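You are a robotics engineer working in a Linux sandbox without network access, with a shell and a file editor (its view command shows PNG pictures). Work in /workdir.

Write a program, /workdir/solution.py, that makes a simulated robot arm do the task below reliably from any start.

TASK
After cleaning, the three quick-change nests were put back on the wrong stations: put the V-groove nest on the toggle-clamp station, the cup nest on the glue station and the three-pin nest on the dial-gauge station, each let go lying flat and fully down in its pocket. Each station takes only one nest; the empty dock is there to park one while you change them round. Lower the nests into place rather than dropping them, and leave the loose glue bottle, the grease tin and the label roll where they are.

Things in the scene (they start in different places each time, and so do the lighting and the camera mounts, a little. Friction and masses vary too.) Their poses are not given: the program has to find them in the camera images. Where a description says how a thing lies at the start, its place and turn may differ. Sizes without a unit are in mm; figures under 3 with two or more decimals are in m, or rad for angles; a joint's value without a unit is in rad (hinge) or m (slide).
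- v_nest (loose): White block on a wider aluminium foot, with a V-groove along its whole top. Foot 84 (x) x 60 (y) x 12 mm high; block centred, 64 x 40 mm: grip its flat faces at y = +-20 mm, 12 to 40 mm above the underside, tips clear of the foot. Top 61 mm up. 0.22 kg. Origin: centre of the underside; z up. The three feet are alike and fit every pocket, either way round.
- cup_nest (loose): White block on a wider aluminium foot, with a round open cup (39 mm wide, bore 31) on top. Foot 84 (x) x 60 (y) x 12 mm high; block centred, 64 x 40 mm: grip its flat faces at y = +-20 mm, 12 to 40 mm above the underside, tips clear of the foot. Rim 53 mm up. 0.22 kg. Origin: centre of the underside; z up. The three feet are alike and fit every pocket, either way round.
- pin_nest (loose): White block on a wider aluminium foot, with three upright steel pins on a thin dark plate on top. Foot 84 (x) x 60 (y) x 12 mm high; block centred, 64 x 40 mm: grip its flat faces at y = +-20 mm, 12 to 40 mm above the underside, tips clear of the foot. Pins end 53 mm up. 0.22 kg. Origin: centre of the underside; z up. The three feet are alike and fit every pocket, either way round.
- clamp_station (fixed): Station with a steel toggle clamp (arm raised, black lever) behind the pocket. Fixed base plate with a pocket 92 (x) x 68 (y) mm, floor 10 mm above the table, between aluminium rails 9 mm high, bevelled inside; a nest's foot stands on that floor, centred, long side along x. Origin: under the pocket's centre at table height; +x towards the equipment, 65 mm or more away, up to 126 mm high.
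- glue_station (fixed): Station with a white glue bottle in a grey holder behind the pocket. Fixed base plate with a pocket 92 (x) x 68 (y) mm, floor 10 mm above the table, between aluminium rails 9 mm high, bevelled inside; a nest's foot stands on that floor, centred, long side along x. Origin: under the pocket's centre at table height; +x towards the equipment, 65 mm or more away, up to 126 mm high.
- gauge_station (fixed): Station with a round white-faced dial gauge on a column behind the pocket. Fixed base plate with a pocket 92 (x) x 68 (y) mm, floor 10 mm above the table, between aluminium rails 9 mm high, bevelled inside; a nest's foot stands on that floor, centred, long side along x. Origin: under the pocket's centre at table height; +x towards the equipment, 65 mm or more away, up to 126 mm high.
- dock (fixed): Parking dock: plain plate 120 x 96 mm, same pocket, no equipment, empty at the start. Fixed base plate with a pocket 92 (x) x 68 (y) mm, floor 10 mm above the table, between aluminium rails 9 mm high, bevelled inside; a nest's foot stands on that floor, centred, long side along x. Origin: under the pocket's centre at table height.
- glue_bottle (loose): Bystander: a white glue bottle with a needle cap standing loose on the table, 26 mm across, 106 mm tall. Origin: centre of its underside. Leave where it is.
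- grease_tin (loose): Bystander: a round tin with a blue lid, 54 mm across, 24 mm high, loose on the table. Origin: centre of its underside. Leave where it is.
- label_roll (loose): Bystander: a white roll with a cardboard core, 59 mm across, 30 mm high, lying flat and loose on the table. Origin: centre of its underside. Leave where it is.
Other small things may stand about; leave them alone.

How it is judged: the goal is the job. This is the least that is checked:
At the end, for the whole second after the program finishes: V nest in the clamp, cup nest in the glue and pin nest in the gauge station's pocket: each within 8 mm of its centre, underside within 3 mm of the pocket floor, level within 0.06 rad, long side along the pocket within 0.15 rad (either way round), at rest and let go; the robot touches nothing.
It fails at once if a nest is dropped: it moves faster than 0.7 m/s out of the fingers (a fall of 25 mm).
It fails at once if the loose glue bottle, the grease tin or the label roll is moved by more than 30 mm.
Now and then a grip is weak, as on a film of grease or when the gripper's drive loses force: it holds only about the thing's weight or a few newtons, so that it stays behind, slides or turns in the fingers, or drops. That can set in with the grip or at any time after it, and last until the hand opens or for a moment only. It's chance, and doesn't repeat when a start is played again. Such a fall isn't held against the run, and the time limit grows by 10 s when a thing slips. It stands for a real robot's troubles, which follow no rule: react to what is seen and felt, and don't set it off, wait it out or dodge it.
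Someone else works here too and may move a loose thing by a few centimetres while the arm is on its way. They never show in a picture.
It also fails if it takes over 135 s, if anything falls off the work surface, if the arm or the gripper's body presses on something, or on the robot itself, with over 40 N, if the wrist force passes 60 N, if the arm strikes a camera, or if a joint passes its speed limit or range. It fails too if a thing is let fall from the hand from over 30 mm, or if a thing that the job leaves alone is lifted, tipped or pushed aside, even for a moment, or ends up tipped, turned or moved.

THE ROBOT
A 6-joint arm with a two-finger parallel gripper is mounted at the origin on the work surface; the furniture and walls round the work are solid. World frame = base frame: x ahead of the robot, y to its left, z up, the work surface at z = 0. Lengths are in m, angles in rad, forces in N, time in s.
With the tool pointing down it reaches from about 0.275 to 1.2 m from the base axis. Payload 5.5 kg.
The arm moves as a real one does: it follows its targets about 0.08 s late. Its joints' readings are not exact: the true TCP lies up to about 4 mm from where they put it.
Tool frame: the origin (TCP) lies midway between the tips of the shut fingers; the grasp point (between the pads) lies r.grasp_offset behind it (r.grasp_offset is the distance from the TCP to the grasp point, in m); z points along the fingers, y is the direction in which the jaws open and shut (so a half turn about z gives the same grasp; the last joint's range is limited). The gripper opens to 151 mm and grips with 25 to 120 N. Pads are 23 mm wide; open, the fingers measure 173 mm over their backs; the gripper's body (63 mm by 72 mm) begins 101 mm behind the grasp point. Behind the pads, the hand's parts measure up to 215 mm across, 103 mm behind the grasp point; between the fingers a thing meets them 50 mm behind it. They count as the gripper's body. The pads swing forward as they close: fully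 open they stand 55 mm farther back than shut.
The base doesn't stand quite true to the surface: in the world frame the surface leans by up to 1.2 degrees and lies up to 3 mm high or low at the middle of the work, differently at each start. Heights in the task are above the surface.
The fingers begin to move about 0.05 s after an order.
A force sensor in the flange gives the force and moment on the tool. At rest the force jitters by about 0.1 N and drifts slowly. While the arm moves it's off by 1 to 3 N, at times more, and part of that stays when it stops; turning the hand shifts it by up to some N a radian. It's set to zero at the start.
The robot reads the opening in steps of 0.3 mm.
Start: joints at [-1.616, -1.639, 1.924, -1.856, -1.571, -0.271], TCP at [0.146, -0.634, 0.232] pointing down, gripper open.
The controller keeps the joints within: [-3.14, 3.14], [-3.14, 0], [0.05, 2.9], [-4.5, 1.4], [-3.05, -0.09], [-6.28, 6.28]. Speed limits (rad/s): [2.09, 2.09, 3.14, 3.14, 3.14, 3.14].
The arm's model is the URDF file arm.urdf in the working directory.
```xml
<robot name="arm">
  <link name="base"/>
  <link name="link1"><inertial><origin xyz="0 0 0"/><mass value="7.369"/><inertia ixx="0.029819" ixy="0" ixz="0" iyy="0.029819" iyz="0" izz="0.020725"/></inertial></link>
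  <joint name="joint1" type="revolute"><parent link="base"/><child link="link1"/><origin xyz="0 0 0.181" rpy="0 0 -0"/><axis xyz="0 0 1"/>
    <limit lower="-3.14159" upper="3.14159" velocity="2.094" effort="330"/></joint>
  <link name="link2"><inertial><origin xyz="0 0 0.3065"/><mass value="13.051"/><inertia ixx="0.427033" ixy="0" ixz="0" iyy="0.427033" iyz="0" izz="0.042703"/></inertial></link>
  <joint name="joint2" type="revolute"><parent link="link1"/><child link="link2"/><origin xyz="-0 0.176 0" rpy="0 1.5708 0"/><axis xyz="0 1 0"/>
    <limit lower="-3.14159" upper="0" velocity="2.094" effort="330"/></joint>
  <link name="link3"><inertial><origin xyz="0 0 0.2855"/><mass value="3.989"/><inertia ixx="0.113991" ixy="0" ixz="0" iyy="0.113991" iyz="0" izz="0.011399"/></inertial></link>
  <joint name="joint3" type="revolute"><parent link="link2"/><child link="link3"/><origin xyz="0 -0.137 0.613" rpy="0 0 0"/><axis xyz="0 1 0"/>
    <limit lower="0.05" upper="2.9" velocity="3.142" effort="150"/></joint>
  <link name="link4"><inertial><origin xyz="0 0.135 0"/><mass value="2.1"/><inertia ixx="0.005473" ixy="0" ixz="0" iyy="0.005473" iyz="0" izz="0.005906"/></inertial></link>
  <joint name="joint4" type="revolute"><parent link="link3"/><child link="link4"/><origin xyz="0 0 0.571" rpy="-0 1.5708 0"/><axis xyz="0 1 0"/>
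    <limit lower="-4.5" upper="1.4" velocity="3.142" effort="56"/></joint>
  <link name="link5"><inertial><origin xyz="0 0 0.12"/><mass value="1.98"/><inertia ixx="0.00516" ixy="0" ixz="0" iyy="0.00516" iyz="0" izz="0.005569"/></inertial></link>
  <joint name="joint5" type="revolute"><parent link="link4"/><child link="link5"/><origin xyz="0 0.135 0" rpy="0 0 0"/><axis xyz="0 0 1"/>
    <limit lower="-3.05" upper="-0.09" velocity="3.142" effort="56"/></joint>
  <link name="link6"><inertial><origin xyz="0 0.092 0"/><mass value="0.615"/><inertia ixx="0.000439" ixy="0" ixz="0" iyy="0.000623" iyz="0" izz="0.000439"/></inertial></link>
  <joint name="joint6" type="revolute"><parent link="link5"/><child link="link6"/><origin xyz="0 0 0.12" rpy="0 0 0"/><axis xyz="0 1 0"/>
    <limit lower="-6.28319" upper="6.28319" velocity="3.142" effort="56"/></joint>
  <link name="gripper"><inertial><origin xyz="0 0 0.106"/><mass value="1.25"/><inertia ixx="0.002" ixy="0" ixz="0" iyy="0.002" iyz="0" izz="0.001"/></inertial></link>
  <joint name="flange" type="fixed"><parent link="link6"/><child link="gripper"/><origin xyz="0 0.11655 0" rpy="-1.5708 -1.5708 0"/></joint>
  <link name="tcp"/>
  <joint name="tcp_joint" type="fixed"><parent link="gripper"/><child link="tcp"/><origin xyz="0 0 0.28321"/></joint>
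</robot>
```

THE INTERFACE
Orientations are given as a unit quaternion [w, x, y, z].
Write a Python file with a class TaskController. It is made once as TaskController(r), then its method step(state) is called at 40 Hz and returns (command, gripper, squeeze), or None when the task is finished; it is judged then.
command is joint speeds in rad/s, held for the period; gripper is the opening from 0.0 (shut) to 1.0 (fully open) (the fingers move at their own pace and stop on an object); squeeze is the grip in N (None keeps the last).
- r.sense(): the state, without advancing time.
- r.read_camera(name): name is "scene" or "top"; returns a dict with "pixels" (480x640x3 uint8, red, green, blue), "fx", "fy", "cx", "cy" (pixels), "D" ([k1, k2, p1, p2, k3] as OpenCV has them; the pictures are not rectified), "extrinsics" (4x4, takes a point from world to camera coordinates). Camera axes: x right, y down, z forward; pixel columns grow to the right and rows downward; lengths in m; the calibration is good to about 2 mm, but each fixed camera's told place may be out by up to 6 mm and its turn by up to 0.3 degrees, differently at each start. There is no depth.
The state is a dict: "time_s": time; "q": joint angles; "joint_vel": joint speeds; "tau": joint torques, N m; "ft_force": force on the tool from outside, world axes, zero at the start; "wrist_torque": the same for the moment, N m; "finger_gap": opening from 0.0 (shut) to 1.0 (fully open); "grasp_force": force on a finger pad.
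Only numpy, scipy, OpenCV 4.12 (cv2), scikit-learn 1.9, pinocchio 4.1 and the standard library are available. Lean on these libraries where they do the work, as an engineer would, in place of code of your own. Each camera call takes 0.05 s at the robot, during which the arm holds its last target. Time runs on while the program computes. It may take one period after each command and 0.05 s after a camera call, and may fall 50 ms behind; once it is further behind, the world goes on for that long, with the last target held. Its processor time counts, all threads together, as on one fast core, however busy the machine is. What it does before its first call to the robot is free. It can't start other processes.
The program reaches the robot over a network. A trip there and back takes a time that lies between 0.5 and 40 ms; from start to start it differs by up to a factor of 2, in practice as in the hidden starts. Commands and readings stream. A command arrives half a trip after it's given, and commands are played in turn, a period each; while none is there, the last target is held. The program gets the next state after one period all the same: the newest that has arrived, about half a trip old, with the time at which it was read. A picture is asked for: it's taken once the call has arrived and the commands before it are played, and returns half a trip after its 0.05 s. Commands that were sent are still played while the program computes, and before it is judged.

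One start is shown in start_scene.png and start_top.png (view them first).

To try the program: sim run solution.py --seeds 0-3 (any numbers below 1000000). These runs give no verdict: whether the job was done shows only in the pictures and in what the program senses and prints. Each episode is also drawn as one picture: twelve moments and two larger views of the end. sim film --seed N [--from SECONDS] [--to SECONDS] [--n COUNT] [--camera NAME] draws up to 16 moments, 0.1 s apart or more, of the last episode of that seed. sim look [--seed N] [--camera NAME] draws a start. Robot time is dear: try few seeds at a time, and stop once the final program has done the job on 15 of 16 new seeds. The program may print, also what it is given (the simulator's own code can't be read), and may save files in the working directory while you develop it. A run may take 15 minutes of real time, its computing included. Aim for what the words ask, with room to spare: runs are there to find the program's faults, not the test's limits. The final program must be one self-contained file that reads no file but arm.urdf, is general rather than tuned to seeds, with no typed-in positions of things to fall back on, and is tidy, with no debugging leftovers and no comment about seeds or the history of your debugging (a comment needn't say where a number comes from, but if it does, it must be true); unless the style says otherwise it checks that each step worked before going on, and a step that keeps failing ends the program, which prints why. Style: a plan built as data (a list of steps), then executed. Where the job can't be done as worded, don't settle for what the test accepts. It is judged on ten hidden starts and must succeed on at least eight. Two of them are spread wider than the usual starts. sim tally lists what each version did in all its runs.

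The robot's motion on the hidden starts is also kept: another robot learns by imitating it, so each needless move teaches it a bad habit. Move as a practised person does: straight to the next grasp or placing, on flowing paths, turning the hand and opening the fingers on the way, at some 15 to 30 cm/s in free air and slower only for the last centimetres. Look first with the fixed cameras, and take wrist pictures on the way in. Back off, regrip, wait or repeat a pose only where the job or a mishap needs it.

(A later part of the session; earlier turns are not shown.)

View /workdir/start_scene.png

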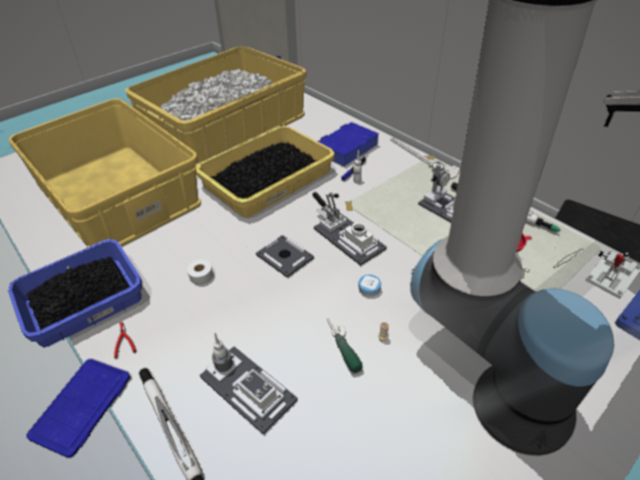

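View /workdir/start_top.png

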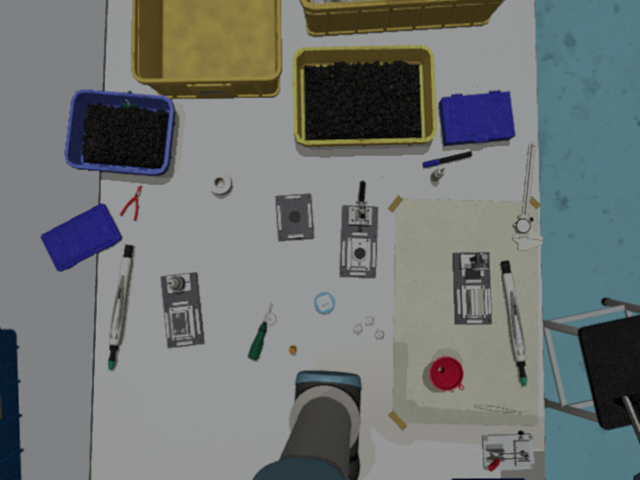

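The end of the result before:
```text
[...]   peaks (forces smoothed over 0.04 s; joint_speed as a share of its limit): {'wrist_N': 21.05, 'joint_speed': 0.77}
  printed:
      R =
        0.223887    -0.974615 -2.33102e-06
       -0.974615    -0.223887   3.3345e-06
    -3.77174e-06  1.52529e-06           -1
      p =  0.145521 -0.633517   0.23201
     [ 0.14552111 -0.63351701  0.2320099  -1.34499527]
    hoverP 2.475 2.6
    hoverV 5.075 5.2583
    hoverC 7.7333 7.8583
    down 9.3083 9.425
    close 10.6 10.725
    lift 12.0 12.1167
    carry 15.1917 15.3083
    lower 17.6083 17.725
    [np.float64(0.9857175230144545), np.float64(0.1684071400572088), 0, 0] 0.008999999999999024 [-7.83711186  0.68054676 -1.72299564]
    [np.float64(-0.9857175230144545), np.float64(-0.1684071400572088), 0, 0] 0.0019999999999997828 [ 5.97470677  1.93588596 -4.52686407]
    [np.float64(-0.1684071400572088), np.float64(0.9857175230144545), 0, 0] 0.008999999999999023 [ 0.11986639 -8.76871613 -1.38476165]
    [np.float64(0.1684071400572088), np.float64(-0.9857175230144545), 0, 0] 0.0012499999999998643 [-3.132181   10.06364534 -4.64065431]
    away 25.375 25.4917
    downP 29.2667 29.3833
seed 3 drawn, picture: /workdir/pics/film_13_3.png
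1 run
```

View /workdir/pics/film_13_3.png

```bash
cd /workdir/dev; python3 - <<'E'
from u import *
np.set_printoptions(precision=3,suppress=True,linewidth=200)
L,P=pickle.load(open('../data/exp1.pkl','rb'))
for cam,n in (('top','a'),('scene','b')):
    ims=[]
    for p in P:
        c=p[cam][0]; 
        l=min(L,key=lambda l:abs(l['time_s']-p['state']['time_s']))
        uv=proj(c,l['x']+[0,0,.03]); im=cv2.getRectSubPix(c['pixels'],(130,160),tuple(np.round(uv)))
        im=cv2.resize(im,None,fx=3,fy=3,interpolation=cv2.INTER_CUBIC)
        q=(proj(c,l['x'])-np.round(uv)+[64.5,79.5]+.5)*3
        cv2.circle(im,tuple(int(x) for x in q),2,(255,0,0),-1)
        cv2.putText(im,p['tag'],(5,20),0,.7,(255,0,0),2)
        ims.append(cv2.convertScaleAbs(im,alpha=1.25))
    save(f'../pics/{n}.png',np.vstack([np.hstack(ims[:5]),np.hstack(ims[5:])]))
for i,l in enumerate(L):
    if l['tag'] in('close','lower','open') or (l['tag'] in ('lift','carry','down') and i%4==0): print(l['tag'],round(l['time_s'],3),l['ft_force'].round(1),l['wrist_torque'].round(2),round(l['finger_gap']*151,1),round(l['grasp_force'],1),((l['x']-l['p'][:3])*1000).round(2),round(l['x'][2]*1000,1))
E
```

View /workdir/pics/a.png

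View /workdir/pics/b.png

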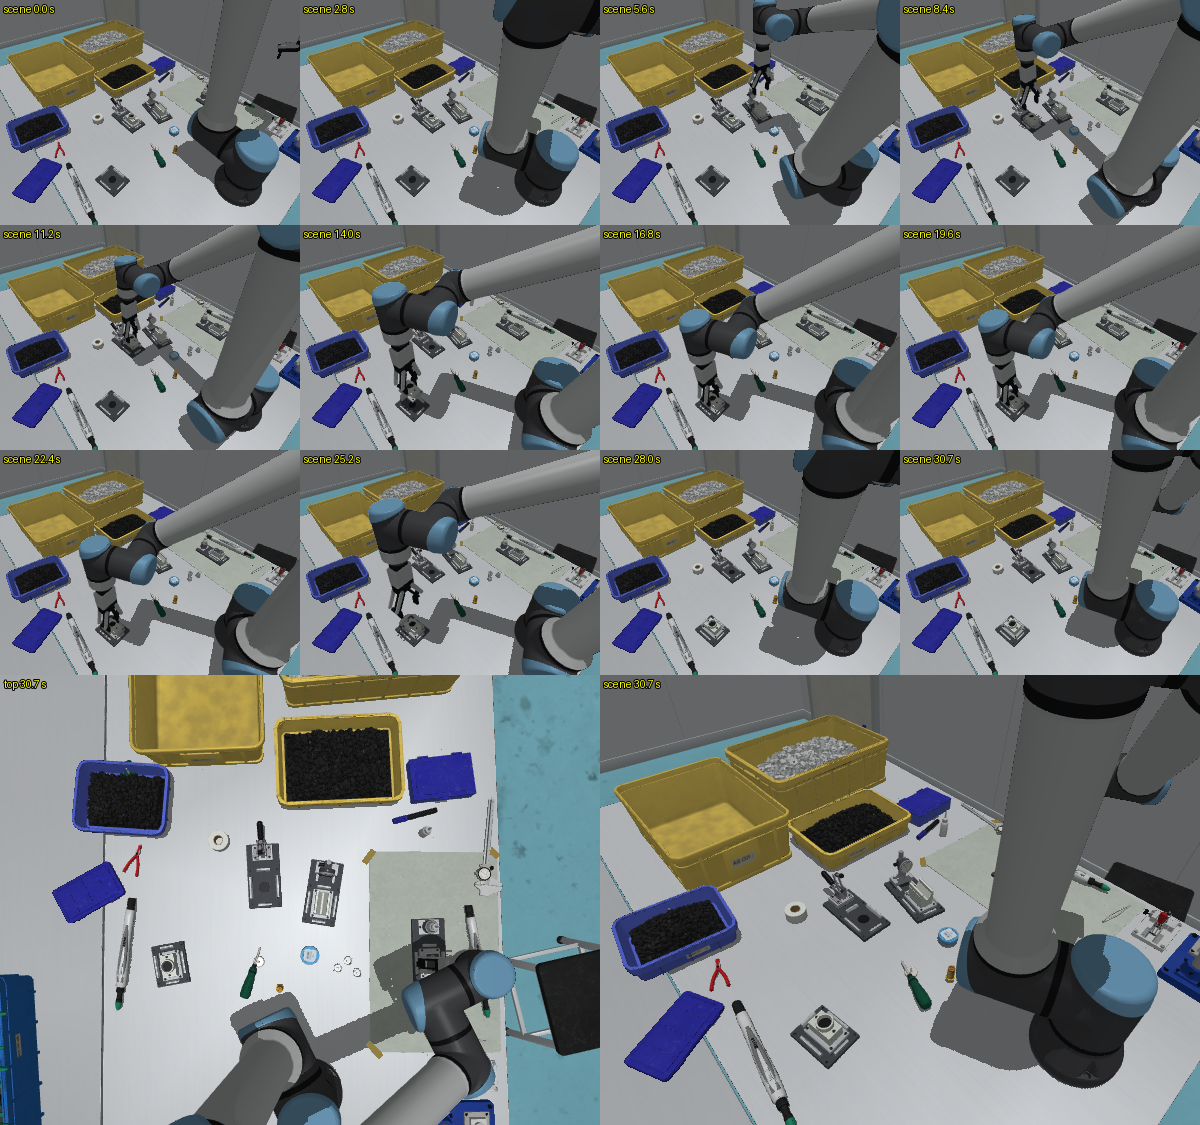

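```text
down 7.933 [-1.4 -0.8 -0.4] [-0.02  0.01 -0.01] 71.1 0.0 [ 0.   -0.    0.69] 160.0
down 8.033 [-1.6 -0.9  0.2] [-0.03 -0.   -0.01] 71.1 0.0 [ 0.1  -0.01  4.15] 159.3
down 8.133 [-1.8 -1.2  0.8] [-0.03  0.01 -0.03] 71.1 0.0 [ 0.25 -0.02  9.57] 155.4
down 8.233 [-1.7  0.4  1.1] [-0.03 -0.01 -0.  ] 71.1 0.0 [ 0.32 -0.02 15.13] 146.5
down 8.333 [-0.6 -0.4  0.6] [-0.03  0.01  0.  ] 71.1 0.0 [ 0.33 -0.02 19.47] 132.4
down 8.433 [-0.9 -0.8  1.3] [-0.03  0.01 -0.01] 71.1 0.0 [ 0.3  -0.02 21.84] 114.2
down 8.533 [-0.9 -0.8 -0.2] [-0.02  0.01  0.01] 71.1 0.0 [ 0.18 -0.01 21.69] 93.9
down 8.633 [-1.4  0.3 -0.7] [-0.03  0.   -0.  ] 71.1 0.0 [ 0.03 -0.   19.09] 73.7
down 8.733 [-1.3  0.5 -1.8] [-0.01  0.01 -0.  ] 71.1 0.0 [-0.14  0.   14.52] 55.9
down 8.833 [-1.9  0.3 -0.4] [-0.01 -0.02 -0.01] 71.1 0.0 [-0.17  0.    8.98] 42.4
down 8.933 [-0.8 -0.4 -1.1] [-0.02 -0.01  0.  ] 71.1 0.0 [-0.32  0.01  3.66] 34.0
down 9.033 [-0.9  0.4 -1.2] [-0.03 -0.    0.  ] 71.1 0.0 [-0.29  0.01  0.43] 30.4
down 9.133 [-1.  -0.1 -0.7] [-0.02 -0.01 -0.01] 71.1 0.0 [-0.13  0.   -0.1 ] 29.9
down 9.233 [-1.4 -0.2 -0.4] [-0.03  0.01  0.  ] 71.1 0.0 [-0.03 -0.   -0.04] 30.0
close 9.308 [-1.7  0.  -0.2] [-0.03 -0.    0.02] 71.1 0.0 [-0.01 -0.   -0.01] 30.0
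close 9.45 [-1.3 -0.5  0.1] [-0.01  0.02  0.01] 71.1 0.0 [ 0. -0. -0.] 30.0
close 9.475 [-1.4 -0.2 -0.2] [-0.01  0.02 -0.01] 71.1 0.0 [-0. -0. -0.] 30.0
close 9.5 [-1.4 -0.2 -0.1] [-0.01 -0.02 -0.  ] 69.6 0.0 [ 0. -0.  0.] 30.0
close 9.525 [-1.4 -0.4 -0.5] [-0.01  0.   -0.01] 65.9 0.0 [ 0.01 -0.    0.  ] 30.0
close 9.55 [-1.7 -0.  -0.3] [-0.02  0.01 -0.01] 61.9 0.0 [ 0. -0.  0.] 30.0
close 9.575 [-1.4  0.1 -0.3] [-0.04 -0.   -0.01] 57.9 0.0 [ 0. -0.  0.] 30.0
close 9.6 [-1.7 -0.2 -0.2] [-0.03  0.01 -0.  ] 53.9 0.0 [ 0. -0.  0.] 30.0
close 9.625 [-1.1  0.3 -0.5] [-0.02  0.01 -0.01] 49.9 0.0 [ 0. -0. -0.] 30.0
close 9.65 [-1.4 -0.3 -0.7] [-0.01  0.01 -0.01] 46.0 0.0 [ 0. -0.  0.] 30.0
close 9.675 [-2.6  3.4  4.4] [ 1.99  0.46 -0.03] 42.0 2.8 [-0.  0. -0.] 30.0
close 9.7 [-19.1  -3.2  35.6] [-0.34  5.74  0.03] 38.6 36.3 [ 0.09 -0.01  0.1 ] 30.1
close 9.725 [-0.7 -0.1  7.1] [ 0.19 -0.21 -0.02] 37.4 62.3 [ 0.68 -0.09  0.63] 30.6
close 9.75 [-1.5 -0.6  8.3] [-0.16  0.15 -0.  ] 37.4 62.5 [ 0.68 -0.07  0.6 ] 30.6
close 9.775 [-2.1 -0.4  8.3] [-0.05  0.3   0.  ] 37.4 62.5 [ 0.68 -0.07  0.61] 30.6
close 9.8 [-2.  -0.5  8. ] [-0.05  0.32  0.02] 37.4 62.5 [ 0.68 -0.08  0.6 ] 30.6
close 9.825 [-2.1 -0.3  7.9] [-0.06  0.31  0.02] 37.4 62.5 [ 0.68 -0.07  0.6 ] 30.6
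close 9.85 [-1.9 -0.1  8.1] [-0.05  0.3   0.01] 37.4 62.5 [ 0.68 -0.07  0.6 ] 30.6
close 9.875 [-2.4 -0.4  8. ] [-0.04  0.31  0.  ] 37.4 62.5 [ 0.68 -0.07  0.6 ] 30.6
close 9.9 [-2.1 -0.3  8.3] [-0.03  0.3  -0.  ] 37.4 62.5 [ 0.68 -0.07  0.6 ] 30.6
close 9.925 [-1.9 -0.3  7.9] [-0.05  0.31  0.02] 37.4 62.5 [ 0.68 -0.07  0.6 ] 30.6
close 9.95 [-2.  -0.5  8.1] [-0.04  0.31  0.01] 37.4 62.5 [ 0.68 -0.07  0.6 ] 30.6
close 9.975 [-2.2 -0.   7.9] [-0.04  0.31  0.01] 37.4 62.5 [ 0.68 -0.07  0.6 ] 30.6
close 10.0 [-2.2 -0.4  7.9] [-0.04  0.29  0.  ] 37.4 62.5 [ 0.68 -0.08  0.6 ] 30.6
close 10.025 [-2.  -0.6  8.1] [-0.02  0.31 -0.  ] 37.4 62.5 [ 0.68 -0.08  0.6 ] 30.6
close 10.05 [-2.2 -0.4  7.8] [-0.04  0.32  0.  ] 37.4 62.5 [ 0.68 -0.08  0.6 ] 30.6
close 10.075 [-1.8 -0.1  8. ] [-0.02  0.3   0.  ] 37.4 62.5 [ 0.68 -0.07  0.6 ] 30.6
close 10.1 [-1.5 -0.2  8. ] [-0.04  0.3   0.01] 37.4 62.5 [ 0.68 -0.08  0.6 ] 30.6
close 10.125 [-1.8 -0.4  8.1] [-0.04  0.3   0.01] 37.4 62.5 [ 0.68 -0.07  0.6 ] 30.6
close 10.15 [-1.9 -0.4  7.9] [-0.04  0.31  0.01] 37.4 62.5 [ 0.68 -0.07  0.6 ] 30.6
close 10.175 [-2.  -0.2  8.1] [-0.03  0.31  0.01] 37.4 62.5 [ 0.68 -0.08  0.6 ] 30.6
close 10.2 [-2.2 -0.6  8.2] [-0.04  0.3   0.01] 37.4 62.5 [ 0.68 -0.08  0.6 ] 30.6
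close 10.225 [-1.7 -0.1  8.3] [-0.03  0.31  0.  ] 37.4 62.5 [ 0.68 -0.07  0.6 ] 30.6
close 10.25 [-2.3 -0.2  7.7] [-0.04  0.31  0.01] 37.4 62.5 [ 0.68 -0.07  0.6 ] 30.6
close 10.275 [-1.8 -0.3  7.9] [-0.05  0.3  -0.02] 37.4 62.5 [ 0.68 -0.07  0.6 ] 30.6
close 10.3 [-2.1 -0.5  8.1] [-0.04  0.29 -0.  ] 37.4 62.5 [ 0.68 -0.07  0.6 ] 30.6
close 10.325 [-2.4 -0.1  8. ] [-0.04  0.31  0.01] 37.4 62.5 [ 0.68 -0.07  0.6 ] 30.6
close 10.35 [-2.1 -0.5  8. ] [-0.04  0.32  0.01] 37.4 62.5 [ 0.68 -0.08  0.6 ] 30.6
close 10.375 [-2.  -0.6  8.1] [-0.05  0.31 -0.01] 37.4 62.5 [ 0.68 -0.07  0.6 ] 30.6
close 10.4 [-2.1 -0.5  8. ] [-0.04  0.31  0.01] 37.4 62.5 [ 0.68 -0.07  0.6 ] 30.6
close 10.425 [-2.  -0.6  8.1] [-0.04  0.3   0.01] 37.4 62.5 [ 0.68 -0.07  0.6 ] 30.6
close 10.45 [-1.9 -0.4  8. ] [-0.04  0.3   0.01] 37.4 62.5 [ 0.68 -0.07  0.6 ] 30.6
close 10.475 [-2.3 -0.5  7.8] [-0.03  0.3  -0.01] 37.4 62.5 [ 0.68 -0.07  0.6 ] 30.6
close 10.5 [-2.  -0.3  8.5] [-0.03  0.31  0.01] 37.4 62.5 [ 0.68 -0.07  0.6 ] 30.6
close 10.525 [-2.1 -0.2  7.8] [-0.04  0.29  0.  ] 37.4 62.5 [ 0.68 -0.07  0.6 ] 30.6
close 10.55 [-2.1 -0.4  8. ] [-0.03  0.3  -0.01] 37.4 62.5 [ 0.68 -0.07  0.6 ] 30.6
close 10.575 [-2.1 -0.1  7.9] [-0.04  0.31  0.02] 37.4 62.5 [ 0.68 -0.08  0.6 ] 30.6
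lift 10.775 [-2.1 -0.2  7.8] [-0.04  0.29  0.01] 37.4 62.5 [ 0.68 -0.08  0.27] 30.6
lift 10.875 [-1.  -0.4 -3.3] [-0.03 -0.05  0.01] 37.4 61.5 [ 0.3  -0.04 -2.9 ] 30.7
lift 10.975 [-0.8 -0.2 -4.7] [ 0.01  0.01 -0.  ] 37.4 61.5 [-0.48  0.03 -8.54] 33.3
lift 11.075 [-1.3  0.5 -5.7] [-0.03 -0.01 -0.  ] 37.4 61.5 [ -0.57   0.04 -13.74] 41.0
lift 11.175 [-1.2  0.5 -5. ] [-0.   -0.01  0.  ] 37.4 61.5 [ -0.51   0.03 -17.24] 53.6
lift 11.275 [-1.4  0.2 -4.7] [-0.03 -0.01 -0.01] 37.4 61.5 [ -0.36   0.03 -18.15] 69.3
lift 11.375 [-0.6  0.7 -2.8] [-0.01 -0.01 -0.01] 37.4 61.5 [ -0.19   0.02 -16.24] 86.0
lift 11.475 [-2.2  0.2 -3.4] [-0.03 -0.02 -0.01] 37.4 61.5 [ -0.04   0.01 -12.02] 100.9
lift 11.575 [-1.8  0.5 -2.1] [-0.02 -0.02  0.01] 37.4 61.5 [ 0.06  0.01 -6.64] 111.9
lift 11.675 [-1.4 -0.6 -2.7] [-0.03 -0.02 -0.01] 37.4 61.5 [ 0.08  0.01 -1.99] 118.0
lift 11.775 [-1.3 -0.3 -3.4] [-0.02  0.   -0.01] 37.4 61.5 [-0.02  0.01 -0.21] 119.8
lift 11.875 [-1.3 -0.3 -3.7] [-0.03 -0.    0.  ] 37.4 61.5 [-0.18  0.02 -0.17] 119.8
lift 11.975 [-1.2 -0.2 -4.1] [-0.02 -0.01  0.01] 37.4 61.5 [-0.24  0.02 -0.23] 119.8
carry 12.192 [-1.1 -0.1 -3.6] [-0.04 -0.   -0.01] 37.4 61.5 [ 0.01 -0.29 -0.25] 119.7
carry 12.292 [-0.9 -0.3 -3.6] [-0.09 -0.07 -0.01] 37.4 61.5 [ 1.37 -1.96 -0.25] 119.8
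carry 12.392 [-0.5 -0.4 -2.9] [-0.15 -0.12  0.  ] 37.4 61.5 [ 3.82 -4.96 -0.24] 119.8
carry 12.492 [ 0.3 -1.  -3.4] [-0.18 -0.14 -0.01] 37.4 61.5 [ 6.92 -8.79 -0.24] 119.8
carry 12.592 [-0.7 -0.7 -4.3] [-0.19 -0.16 -0.02] 37.4 61.5 [ 10.32 -12.95  -0.24] 119.8
carry 12.692 [-0.6 -0.3 -2.4] [-0.2  -0.13 -0.03] 37.4 61.5 [ 13.63 -17.04  -0.25] 119.8
carry 12.792 [-0.1 -1.  -2.6] [-0.16 -0.13 -0.  ] 37.4 61.5 [ 16.61 -20.73  -0.3 ] 119.7
carry 12.892 [ 1.1 -1.3 -4.3] [-0.14 -0.12 -0.01] 37.4 61.5 [ 19.18 -23.76  -0.23] 119.8
carry 12.992 [-0.2 -0.1 -2.8] [-0.1  -0.09 -0.01] 37.4 61.5 [ 20.97 -25.93  -0.22] 119.8
carry 13.092 [-1.2 -0.1 -2.7] [-0.05 -0.08 -0.  ] 37.4 61.5 [ 22.03 -27.1   -0.13] 119.9
carry 13.192 [-0.6 -0.3 -4.3] [-0.03 -0.04  0.  ] 37.4 61.5 [ 22.04 -27.21  -0.2 ] 119.8
carry 13.292 [-3.  -1.8 -3.5] [ 0.02  0.02 -0.01] 37.4 61.5 [ 21.24 -26.26  -0.21] 119.8
carry 13.392 [-2.1 -0.6 -2.9] [0.06 0.04 0.01] 37.4 61.5 [ 19.61 -24.29  -0.21] 119.8
carry 13.492 [ 0.4  1.  -3.7] [0.1  0.06 0.  ] 37.4 61.5 [ 17.24 -21.43  -0.21] 119.8
carry 13.592 [-1.8 -0.8 -6.3] [ 0.11  0.12 -0.02] 37.4 61.5 [ 14.29 -17.87  -0.22] 119.8
carry 13.692 [-2.7 -0.3 -3.1] [ 0.13  0.1  -0.01] 37.4 61.5 [ 10.97 -13.84  -0.22] 119.8
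carry 13.792 [-2.1 -0.7 -1.6] [ 0.14  0.11 -0.  ] 37.4 61.5 [ 7.56 -9.69 -0.23] 119.8
carry 13.892 [-2.3 -0.6 -3.4] [ 0.11  0.1  -0.02] 37.4 61.5 [ 4.36 -5.79 -0.24] 119.8
carry 13.992 [-2.   0.  -2.9] [ 0.09  0.07 -0.  ] 37.4 61.5 [ 1.76 -2.59 -0.24] 119.8
carry 14.092 [-2.2  0.2 -3.5] [0.06 0.02 0.01] 37.4 61.5 [ 0.17 -0.63 -0.24] 119.8
carry 14.192 [-1.3 -0.  -3.2] [-0.01 -0.01 -0.02] 37.4 61.5 [-0.22 -0.12  0.78] 119.7
carry 14.292 [-0.8  0.  -2.7] [-0.03 -0.04  0.  ] 37.4 61.5 [-0.1  -0.03  5.4 ] 118.7
carry 14.392 [-1.5 -0.6 -1.3] [-0.03 -0.05 -0.  ] 37.4 61.5 [ 0.07  0.05 11.28] 113.4
carry 14.492 [-0.8  0.6 -2.4] [-0.01 -0.03  0.01] 37.4 61.5 [ 0.02  0.03 15.14] 102.6
carry 14.592 [-1.3 -0.6 -2.6] [-0.01 -0.04 -0.01] 37.4 61.5 [-0.03 -0.01 15.51] 88.4
carry 14.692 [-1.7 -0.2 -4.1] [-0.04 -0.02  0.  ] 37.4 61.5 [-0.23 -0.13 12.07] 73.8
carry 14.792 [-1.5 -0.3 -4.1] [-0.03 -0.02 -0.  ] 37.4 61.5 [-0.36 -0.21  6.38] 62.4
carry 14.892 [-1.8 -0.  -3.7] [-0.03 -0.02 -0.01] 37.4 61.5 [-0.51 -0.3   1.24] 56.2
carry 14.992 [-1.5 -0.2 -3.3] [-0.03 -0.03 -0.01] 37.4 61.5 [-0.43 -0.25 -0.3 ] 54.7
carry 15.092 [-1.4 -0.3 -3.2] [-0.02 -0.01 -0.  ] 37.4 61.5 [-0.27 -0.15 -0.28] 54.7
lower 15.192 [-1.2 -0.2 -3.1] [-0.03 -0.03 -0.01] 37.4 61.5 [-0.23 -0.13  0.14] 54.8
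lower 15.333 [-1.4 -0.4 -3.2] [-0.02 -0.02  0.  ] 37.4 61.5 [-0.22 -0.12  0.53] 54.8
lower 15.358 [-1.7 -0.4 -2.5] [-0.02 -0.01  0.01] 37.4 61.5 [-0.21 -0.12  0.88] 54.8
lower 15.383 [-1.2 -0.3 -2.5] [-0.01 -0.04 -0.01] 37.4 61.5 [-0.18 -0.1   1.14] 54.6
lower 15.408 [-1.5 -0.4 -2.6] [-0.03 -0.05  0.  ] 37.4 61.5 [-0.16 -0.08  1.3 ] 54.4
lower 15.433 [-1.3 -0.5 -2.9] [-0.02 -0.03 -0.01] 37.4 61.5 [-0.16 -0.09  1.38] 54.1
lower 15.458 [-1.4 -0.4 -3.2] [-0.03 -0.02 -0.01] 37.4 61.5 [-0.16 -0.09  1.41] 53.8
lower 15.483 [-1.2 -0.2 -3.2] [-0.02 -0.03 -0.01] 37.4 61.5 [-0.18 -0.1   1.42] 53.4
lower 15.508 [-0.8 -0.3 -3.3] [-0.02 -0.03 -0.01] 37.4 61.5 [-0.19 -0.1   1.42] 53.0
lower 15.533 [-1.  -0.7 -3.3] [-0.04 -0.02 -0.01] 37.4 61.5 [-0.2  -0.11  1.41] 52.7
lower 15.558 [-0.9 -0.5 -3. ] [-0.03 -0.04 -0.01] 37.4 61.5 [-0.21 -0.11  1.41] 52.3
lower 15.583 [-1.4  0.3 -3.2] [-0.03 -0.01  0.02] 37.4 61.5 [-0.21 -0.12  1.4 ] 51.9
lower 15.608 [-1.4  0.1 -3. ] [-0.03 -0.03 -0.  ] 37.4 61.5 [-0.22 -0.12  1.39] 51.5
lower 15.633 [-0.8 -0.1 -2.3] [-0.02 -0.03 -0.02] 37.4 61.5 [-0.22 -0.12  1.39] 51.1
lower 15.658 [-0.6 -0.4 -2.3] [-0.02 -0.05  0.  ] 37.4 61.5 [-0.22 -0.12  1.39] 50.8
lower 15.683 [-0.8 -0.1 -2.8] [-0.03 -0.03  0.02] 37.4 61.5 [-0.22 -0.12  1.39] 50.4
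lower 15.708 [-0.4 -0.4 -3. ] [-0.01 -0.03 -0.  ] 37.4 61.5 [-0.22 -0.12  1.39] 50.0
lower 15.733 [-0.4 -0.5 -2.9] [-0.01 -0.03 -0.  ] 37.4 61.5 [-0.22 -0.12  1.39] 49.6
lower 15.758 [-0.4 -0.4 -3. ] [-0.01 -0.05 -0.  ] 37.4 61.5 [-0.22 -0.12  1.39] 49.3
lower 15.783 [-0.4 -0.2 -2.8] [-0.03 -0.05 -0.02] 37.4 61.5 [-0.22 -0.12  1.39] 48.9
lower 15.808 [-0.8 -0.4 -2.7] [-0.03 -0.03  0.01] 37.4 61.5 [-0.22 -0.12  1.39] 48.5
lower 15.833 [-0.7 -0.6 -2.9] [-0.02 -0.05 -0.01] 37.4 61.5 [-0.22 -0.12  1.39] 48.1
lower 15.858 [-1.3 -0.2 -3.2] [-0.03 -0.04 -0.02] 37.4 61.5 [-0.22 -0.12  1.39] 47.8
lower 15.883 [-1.1 -0.4 -2.9] [-0.04 -0.03 -0.  ] 37.4 61.5 [-0.22 -0.12  1.39] 47.4
lower 15.908 [-0.8 -0.2 -2.9] [-0.03 -0.04 -0.01] 37.4 61.5 [-0.22 -0.12  1.39] 47.0
lower 15.933 [-1.3 -0.5 -2.2] [-0.03 -0.04 -0.  ] 37.4 61.5 [-0.22 -0.12  1.39] 46.6
lower 15.958 [-1.1 -0.5 -2.7] [-0.03 -0.04 -0.02] 37.4 61.5 [-0.22 -0.12  1.39] 46.3
lower 15.983 [-0.8 -1.2 -2.6] [-0.02 -0.03 -0.01] 37.4 61.5 [-0.22 -0.12  1.39] 45.9
lower 16.008 [-0.9 -0.4 -2.9] [-0.02 -0.04  0.01] 37.4 61.5 [-0.22 -0.12  1.39] 45.5
lower 16.033 [-1.7 -0.6 -3.2] [-0.03 -0.04  0.01] 37.4 61.5 [-0.22 -0.12  1.39] 45.1
lower 16.058 [-1.7 -0.7 -3.3] [-0.03 -0.04  0.  ] 37.4 61.5 [-0.22 -0.12  1.39] 44.8
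lower 16.083 [-1.5 -0.1 -3.8] [-0.02 -0.01 -0.  ] 37.4 61.5 [-0.22 -0.12  1.39] 44.4
lower 16.108 [-1.6 -0.4 -3.6] [-0.03 -0.04 -0.01] 37.4 61.5 [-0.22 -0.12  1.39] 44.0
lower 16.133 [-1.2 -0.6 -3. ] [-0.05 -0.03 -0.01] 37.4 61.5 [-0.22 -0.12  1.39] 43.6
lower 16.158 [-1.4 -0.1 -3.3] [-0.03 -0.03 -0.01] 37.4 61.5 [-0.22 -0.12  1.39] 43.3
lower 16.183 [-1.1 -0.9 -2.8] [-0.03 -0.03  0.01] 37.4 61.5 [-0.22 -0.12  1.39] 42.9
lower 16.208 [-1.1 -0.5 -2.8] [-0.02 -0.03 -0.01] 37.4 61.5 [-0.22 -0.12  1.39] 42.5
lower 16.233 [-0.7 -0.6 -2.1] [-0.03 -0.04 -0.02] 37.4 61.5 [-0.22 -0.12  1.39] 42.1
lower 16.258 [-1.3 -0.2 -2. ] [ 0.   -0.04  0.01] 37.4 61.5 [-0.22 -0.12  1.39] 41.8
lower 16.283 [-1.1 -0.4 -2.2] [-0.02 -0.03  0.01] 37.4 61.5 [-0.22 -0.12  1.39] 41.4
lower 16.308 [-1.2 -0.2 -2.5] [-0.01 -0.03 -0.  ] 37.4 61.5 [-0.22 -0.12  1.39] 41.0
lower 16.333 [-1.  -0.4 -2.7] [-0.02 -0.03 -0.01] 37.4 61.5 [-0.22 -0.12  1.39] 40.6
lower 16.358 [-1.5 -0.7 -2.7] [-0.02 -0.04  0.01] 37.4 61.5 [-0.22 -0.12  1.39] 40.3
lower 16.383 [-1.2 -0.4 -2.8] [-0.04 -0.03  0.  ] 37.4 61.5 [-0.22 -0.12  1.39] 39.9
lower 16.408 [-2.  -0.7 -2.5] [-0.03 -0.04  0.01] 37.4 61.5 [-0.22 -0.12  1.4 ] 39.5
lower 16.433 [-2.1 -0.1 -2.3] [-0.02 -0.03  0.01] 37.4 61.5 [-0.22 -0.12  1.39] 39.1
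lower 16.458 [-1.6 -0.3 -2.6] [-0.02 -0.04 -0.  ] 37.4 61.5 [-0.22 -0.12  1.39] 38.8
lower 16.483 [-1.2 -0.3 -2.9] [-0.02 -0.03 -0.  ] 37.4 61.5 [-0.22 -0.12  1.4 ] 38.4
lower 16.508 [-1.6 -0.5 -2.9] [-0.03 -0.04  0.01] 37.4 61.5 [-0.22 -0.12  1.4 ] 38.0
lower 16.533 [-1.5 -0.2 -3. ] [-0.   -0.05  0.02] 37.4 61.5 [-0.22 -0.12  1.4 ] 37.6
lower 16.558 [-1.7 -0.3 -3.1] [-0.01 -0.02 -0.01] 37.4 61.5 [-0.22 -0.12  1.39] 37.3
lower 16.583 [-1.8  0.1 -3.1] [-0.02 -0.02  0.  ] 37.4 61.5 [-0.22 -0.12  1.4 ] 36.9
lower 16.608 [-1.4  0.2 -2.9] [-0.02 -0.04  0.  ] 37.4 61.5 [-0.22 -0.13  1.39] 36.5
lower 16.633 [-1.8 -0.1 -2.7] [ 0.   -0.03  0.01] 37.4 61.5 [-0.22 -0.12  1.4 ] 36.1
lower 16.658 [-1.7 -0.2 -2.8] [-0.01 -0.02  0.  ] 37.4 61.5 [-0.22 -0.12  1.39] 35.8
lower 16.683 [-1.5 -0.4 -3.1] [-0.03 -0.01 -0.01] 37.4 61.5 [-0.22 -0.12  1.4 ] 35.4
lower 16.708 [-1.5 -0.7 -2.7] [-0.02 -0.02  0.  ] 37.4 61.5 [-0.22 -0.12  1.39] 35.0
lower 16.733 [-1.5 -0.5 -3.3] [-0.02 -0.04 -0.  ] 37.4 61.5 [-0.22 -0.13  1.39] 34.6
lower 16.758 [-1.4 -0.3 -2.9] [-0.03 -0.02  0.01] 37.4 61.5 [-0.22 -0.12  1.4 ] 34.3
lower 16.783 [-1.4 -0.2 -3.1] [-0.01 -0.03 -0.02] 37.4 61.5 [-0.22 -0.12  1.39] 33.9
lower 16.808 [-1.9 -0.3 -3.4] [-0.02 -0.02 -0.01] 37.4 61.5 [-0.22 -0.12  1.4 ] 33.5
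lower 16.833 [-1.3  0.1 -3.4] [-0.03 -0.02  0.01] 37.4 61.5 [-0.22 -0.12  1.4 ] 33.1
lower 16.858 [-1.8 -0.  -3.2] [-0.03 -0.01 -0.  ] 37.4 61.5 [-0.22 -0.12  1.4 ] 32.8
lower 16.883 [-1.7 -0.1 -3.4] [-0.02 -0.01  0.01] 37.4 61.5 [-0.22 -0.12  1.4 ] 32.4
lower 16.908 [-1.4  0.5 -2.9] [-0.02 -0.04 -0.03] 37.4 61.5 [-0.22 -0.12  1.4 ] 32.0
lower 16.933 [-1.5  0.6 -2.6] [-0.03 -0.02  0.  ] 37.4 61.5 [-0.22 -0.12  1.4 ] 31.6
lower 16.958 [-1.4  0.3 -2.3] [-0.01 -0.03  0.01] 37.4 61.5 [-0.22 -0.12  1.4 ] 31.3
lower 16.983 [-1.7  0.3 -2.5] [ 0.16  0.04 -0.02] 37.4 61.5 [-0.22 -0.12  1.4 ] 30.9
lower 17.008 [-1.9  1.2 -0.6] [ 0.38  0.15 -0.03] 37.4 61.6 [-0.21 -0.07  1.42] 30.5
lower 17.033 [-1.4  1.7 -2.2] [ 0.53  0.07 -0.04] 37.4 61.5 [-0.18 -0.02  1.45] 30.2
lower 17.058 [-1.4  1.6 -2.3] [ 0.57  0.08 -0.05] 37.4 61.5 [-0.19  0.    1.46] 29.8
lower 17.083 [-1.2  1.9 -2.2] [ 0.58  0.07 -0.05] 37.4 61.5 [-0.19  0.01  1.46] 29.5
lower 17.108 [-0.9  1.6 -2.1] [ 0.62  0.07 -0.04] 37.4 61.5 [-0.19  0.02  1.46] 29.1
lower 17.133 [-1.5  1.7 -2.7] [ 0.64  0.08 -0.04] 37.4 61.5 [-0.19  0.03  1.46] 28.7
lower 17.158 [-1.1  1.8 -2.7] [ 0.64  0.09 -0.06] 37.4 61.5 [-0.19  0.03  1.47] 28.3
lower 17.183 [-1.   2.1 -2.7] [ 0.66  0.09 -0.05] 37.4 61.5 [-0.19  0.04  1.47] 28.0
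lower 17.208 [-6.5 -0.5 14.8] [-0.47  1.87 -0.08] 37.4 63.6 [-0.17  0.06  1.13] 27.6
lower 17.233 [-4.8 -1.5 18.6] [-0.97  1.46 -0.06] 37.4 63.9 [0.15 0.18 1.06] 27.6
lower 17.258 [-5.4 -1.7 20.5] [-1.1   1.54 -0.06] 37.4 64.1 [0.5  0.31 1.04] 27.5
lower 17.283 [-5.4 -2.  20.5] [-1.17  1.55 -0.04] 37.4 64.2 [0.75 0.4  1.05] 27.5
lower 17.308 [-5.3 -1.5 21. ] [-1.2   1.58 -0.05] 37.4 64.2 [0.89 0.46 1.05] 27.6
lower 17.333 [-5.6 -1.9 20.5] [-1.21  1.57 -0.07] 37.4 64.1 [0.97 0.5  1.06] 27.6
lower 17.358 [-5.8 -1.8 20.6] [-1.22  1.55 -0.08] 37.4 64.1 [1.   0.51 1.06] 27.6
lower 17.383 [-5.9 -2.  20.3] [-1.2   1.55 -0.06] 37.4 64.1 [1.02 0.52 1.07] 27.6
lower 17.408 [-5.7 -1.8 20.4] [-1.22  1.55 -0.06] 37.4 64.1 [1.02 0.52 1.07] 27.6
lower 17.433 [-5.7 -1.9 20.3] [-1.2   1.55 -0.05] 37.4 64.1 [1.02 0.52 1.07] 27.6
lower 17.458 [-5.6 -1.7 20. ] [-1.19  1.52 -0.04] 37.4 64.1 [1.02 0.52 1.07] 27.6
lower 17.483 [-5.7 -2.  20.1] [-1.18  1.52 -0.06] 37.4 64.1 [1.02 0.52 1.07] 27.6
lower 17.508 [-5.6 -1.9 19.8] [-1.17  1.51 -0.05] 37.4 64.1 [1.02 0.52 1.07] 27.6
lower 17.533 [-5.5 -1.8 19.9] [-1.17  1.5  -0.05] 37.4 64.1 [1.02 0.52 1.07] 27.6
lower 17.558 [-5.8 -1.6 19.7] [-1.17  1.47 -0.04] 37.4 64.1 [1.02 0.52 1.07] 27.6
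lower 17.583 [-5.6 -1.8 19.7] [-1.16  1.49 -0.06] 37.4 64.1 [1.02 0.52 1.07] 27.6
open 23.7 [-5.5 -1.1 19.5] [-1.03  1.42 -0.05] 37.4 64.8 [0.42 0.28 1.06] 27.6
open 23.725 [-5.7 -1.3 21. ] [-1.16  1.57 -0.04] 37.4 65.0 [0.69 0.38 1.06] 27.6
open 23.75 [-5.8 -1.4 21.1] [-1.2   1.59 -0.06] 37.4 65.0 [0.86 0.45 1.06] 27.6
open 23.775 [-0.2  0.9 -0.9] [ 0.2  -0.29 -0.01] 38.9 29.6 [0.91 0.47 1.01] 27.5
open 23.8 [-1.7  0.4 -0.7] [-0.06  0.05 -0.  ] 42.3 0.0 [0.53 0.27 0.6 ] 27.1
open 23.825 [-1.4  0.1 -0.3] [-0.07  0.04 -0.01] 46.3 0.0 [0.25 0.14 0.32] 26.8
open 23.85 [-1.8  0.1 -0.2] [-0.03  0.04 -0.  ] 50.3 0.0 [0.1  0.06 0.16] 26.7
open 23.875 [-1.8  0.   0.1] [-0.04  0.02  0.01] 54.2 0.0 [0.04 0.02 0.07] 26.6
open 23.9 [-1.1  0.1  0.3] [-0.02  0.   -0.  ] 58.2 0.0 [0.01 0.   0.03] 26.5
open 23.925 [-1.8  0.6  0.2] [-0.03  0.02 -0.  ] 62.2 0.0 [0.   0.   0.02] 26.5
open 23.95 [-1.8  0.1  0.5] [-0.03  0.01 -0.01] 66.2 0.0 [-0.   -0.    0.01] 26.5
open 23.975 [-1.5 -0.1  0.3] [-0.03 -0.    0.  ] 69.9 0.0 [-0. -0.  0.] 26.5
open 24.0 [-1.3  0.1  0.1] [-0.02  0.01  0.  ] 70.8 0.0 [ 0.   -0.    0.01] 26.5
open 24.025 [-1.4  0.4  0.1] [-0.02 -0.    0.  ] 70.8 0.0 [0.01 0.   0.01] 26.5
open 24.05 [-1.3  0.1  0.2] [-0.01 -0.01  0.  ] 71.1 0.0 [ 0. -0.  0.] 26.5
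open 24.075 [-1.5  0.1 -0.2] [-0.01 -0.01 -0.  ] 71.1 0.0 [ 0. -0.  0.] 26.5
open 24.1 [-1.6 -0.2  0.2] [-0.04  0.   -0.  ] 71.1 0.0 [-0. -0. -0.] 26.5
open 24.125 [-1.6  0.2  0.3] [-0.03 -0.01  0.01] 71.1 0.0 [ 0. -0.  0.] 26.5
open 24.15 [-1.6  0.1 -0.1] [-0.02 -0.01 -0.  ] 71.1 0.0 [ 0. -0. -0.] 26.5
open 24.175 [-1.3  0.2 -0. ] [-0.03 -0.   -0.01] 71.1 0.0 [ 0. -0.  0.] 26.5
open 24.2 [-1.2  0.1 -0.1] [-0.02  0.   -0.01] 71.1 0.0 [ 0. -0.  0.] 26.5
open 24.225 [-2.  -0.  -0.4] [-0.02  0.01  0.  ] 71.1 0.0 [ 0. -0.  0.] 26.5
open 24.25 [-1.6 -0.  -0. ] [-0.02 -0.    0.  ] 71.1 0.0 [ 0. -0. -0.] 26.5
open 24.275 [-1.7  0.2 -0.3] [-0.02  0.01 -0.01] 71.1 0.0 [ 0. -0.  0.] 26.5
open 24.3 [-1.8  0.1  0.2] [-0.01 -0.01 -0.01] 71.1 0.0 [ 0. -0. -0.] 26.5
open 24.325 [-1.6  0.1 -0. ] [-0.01 -0.01  0.03] 71.1 0.0 [ 0. -0.  0.] 26.5
open 24.35 [-1.2  0.2  0. ] [-0.01 -0.01 -0.01] 71.1 0.0 [ 0. -0.  0.] 26.5
```

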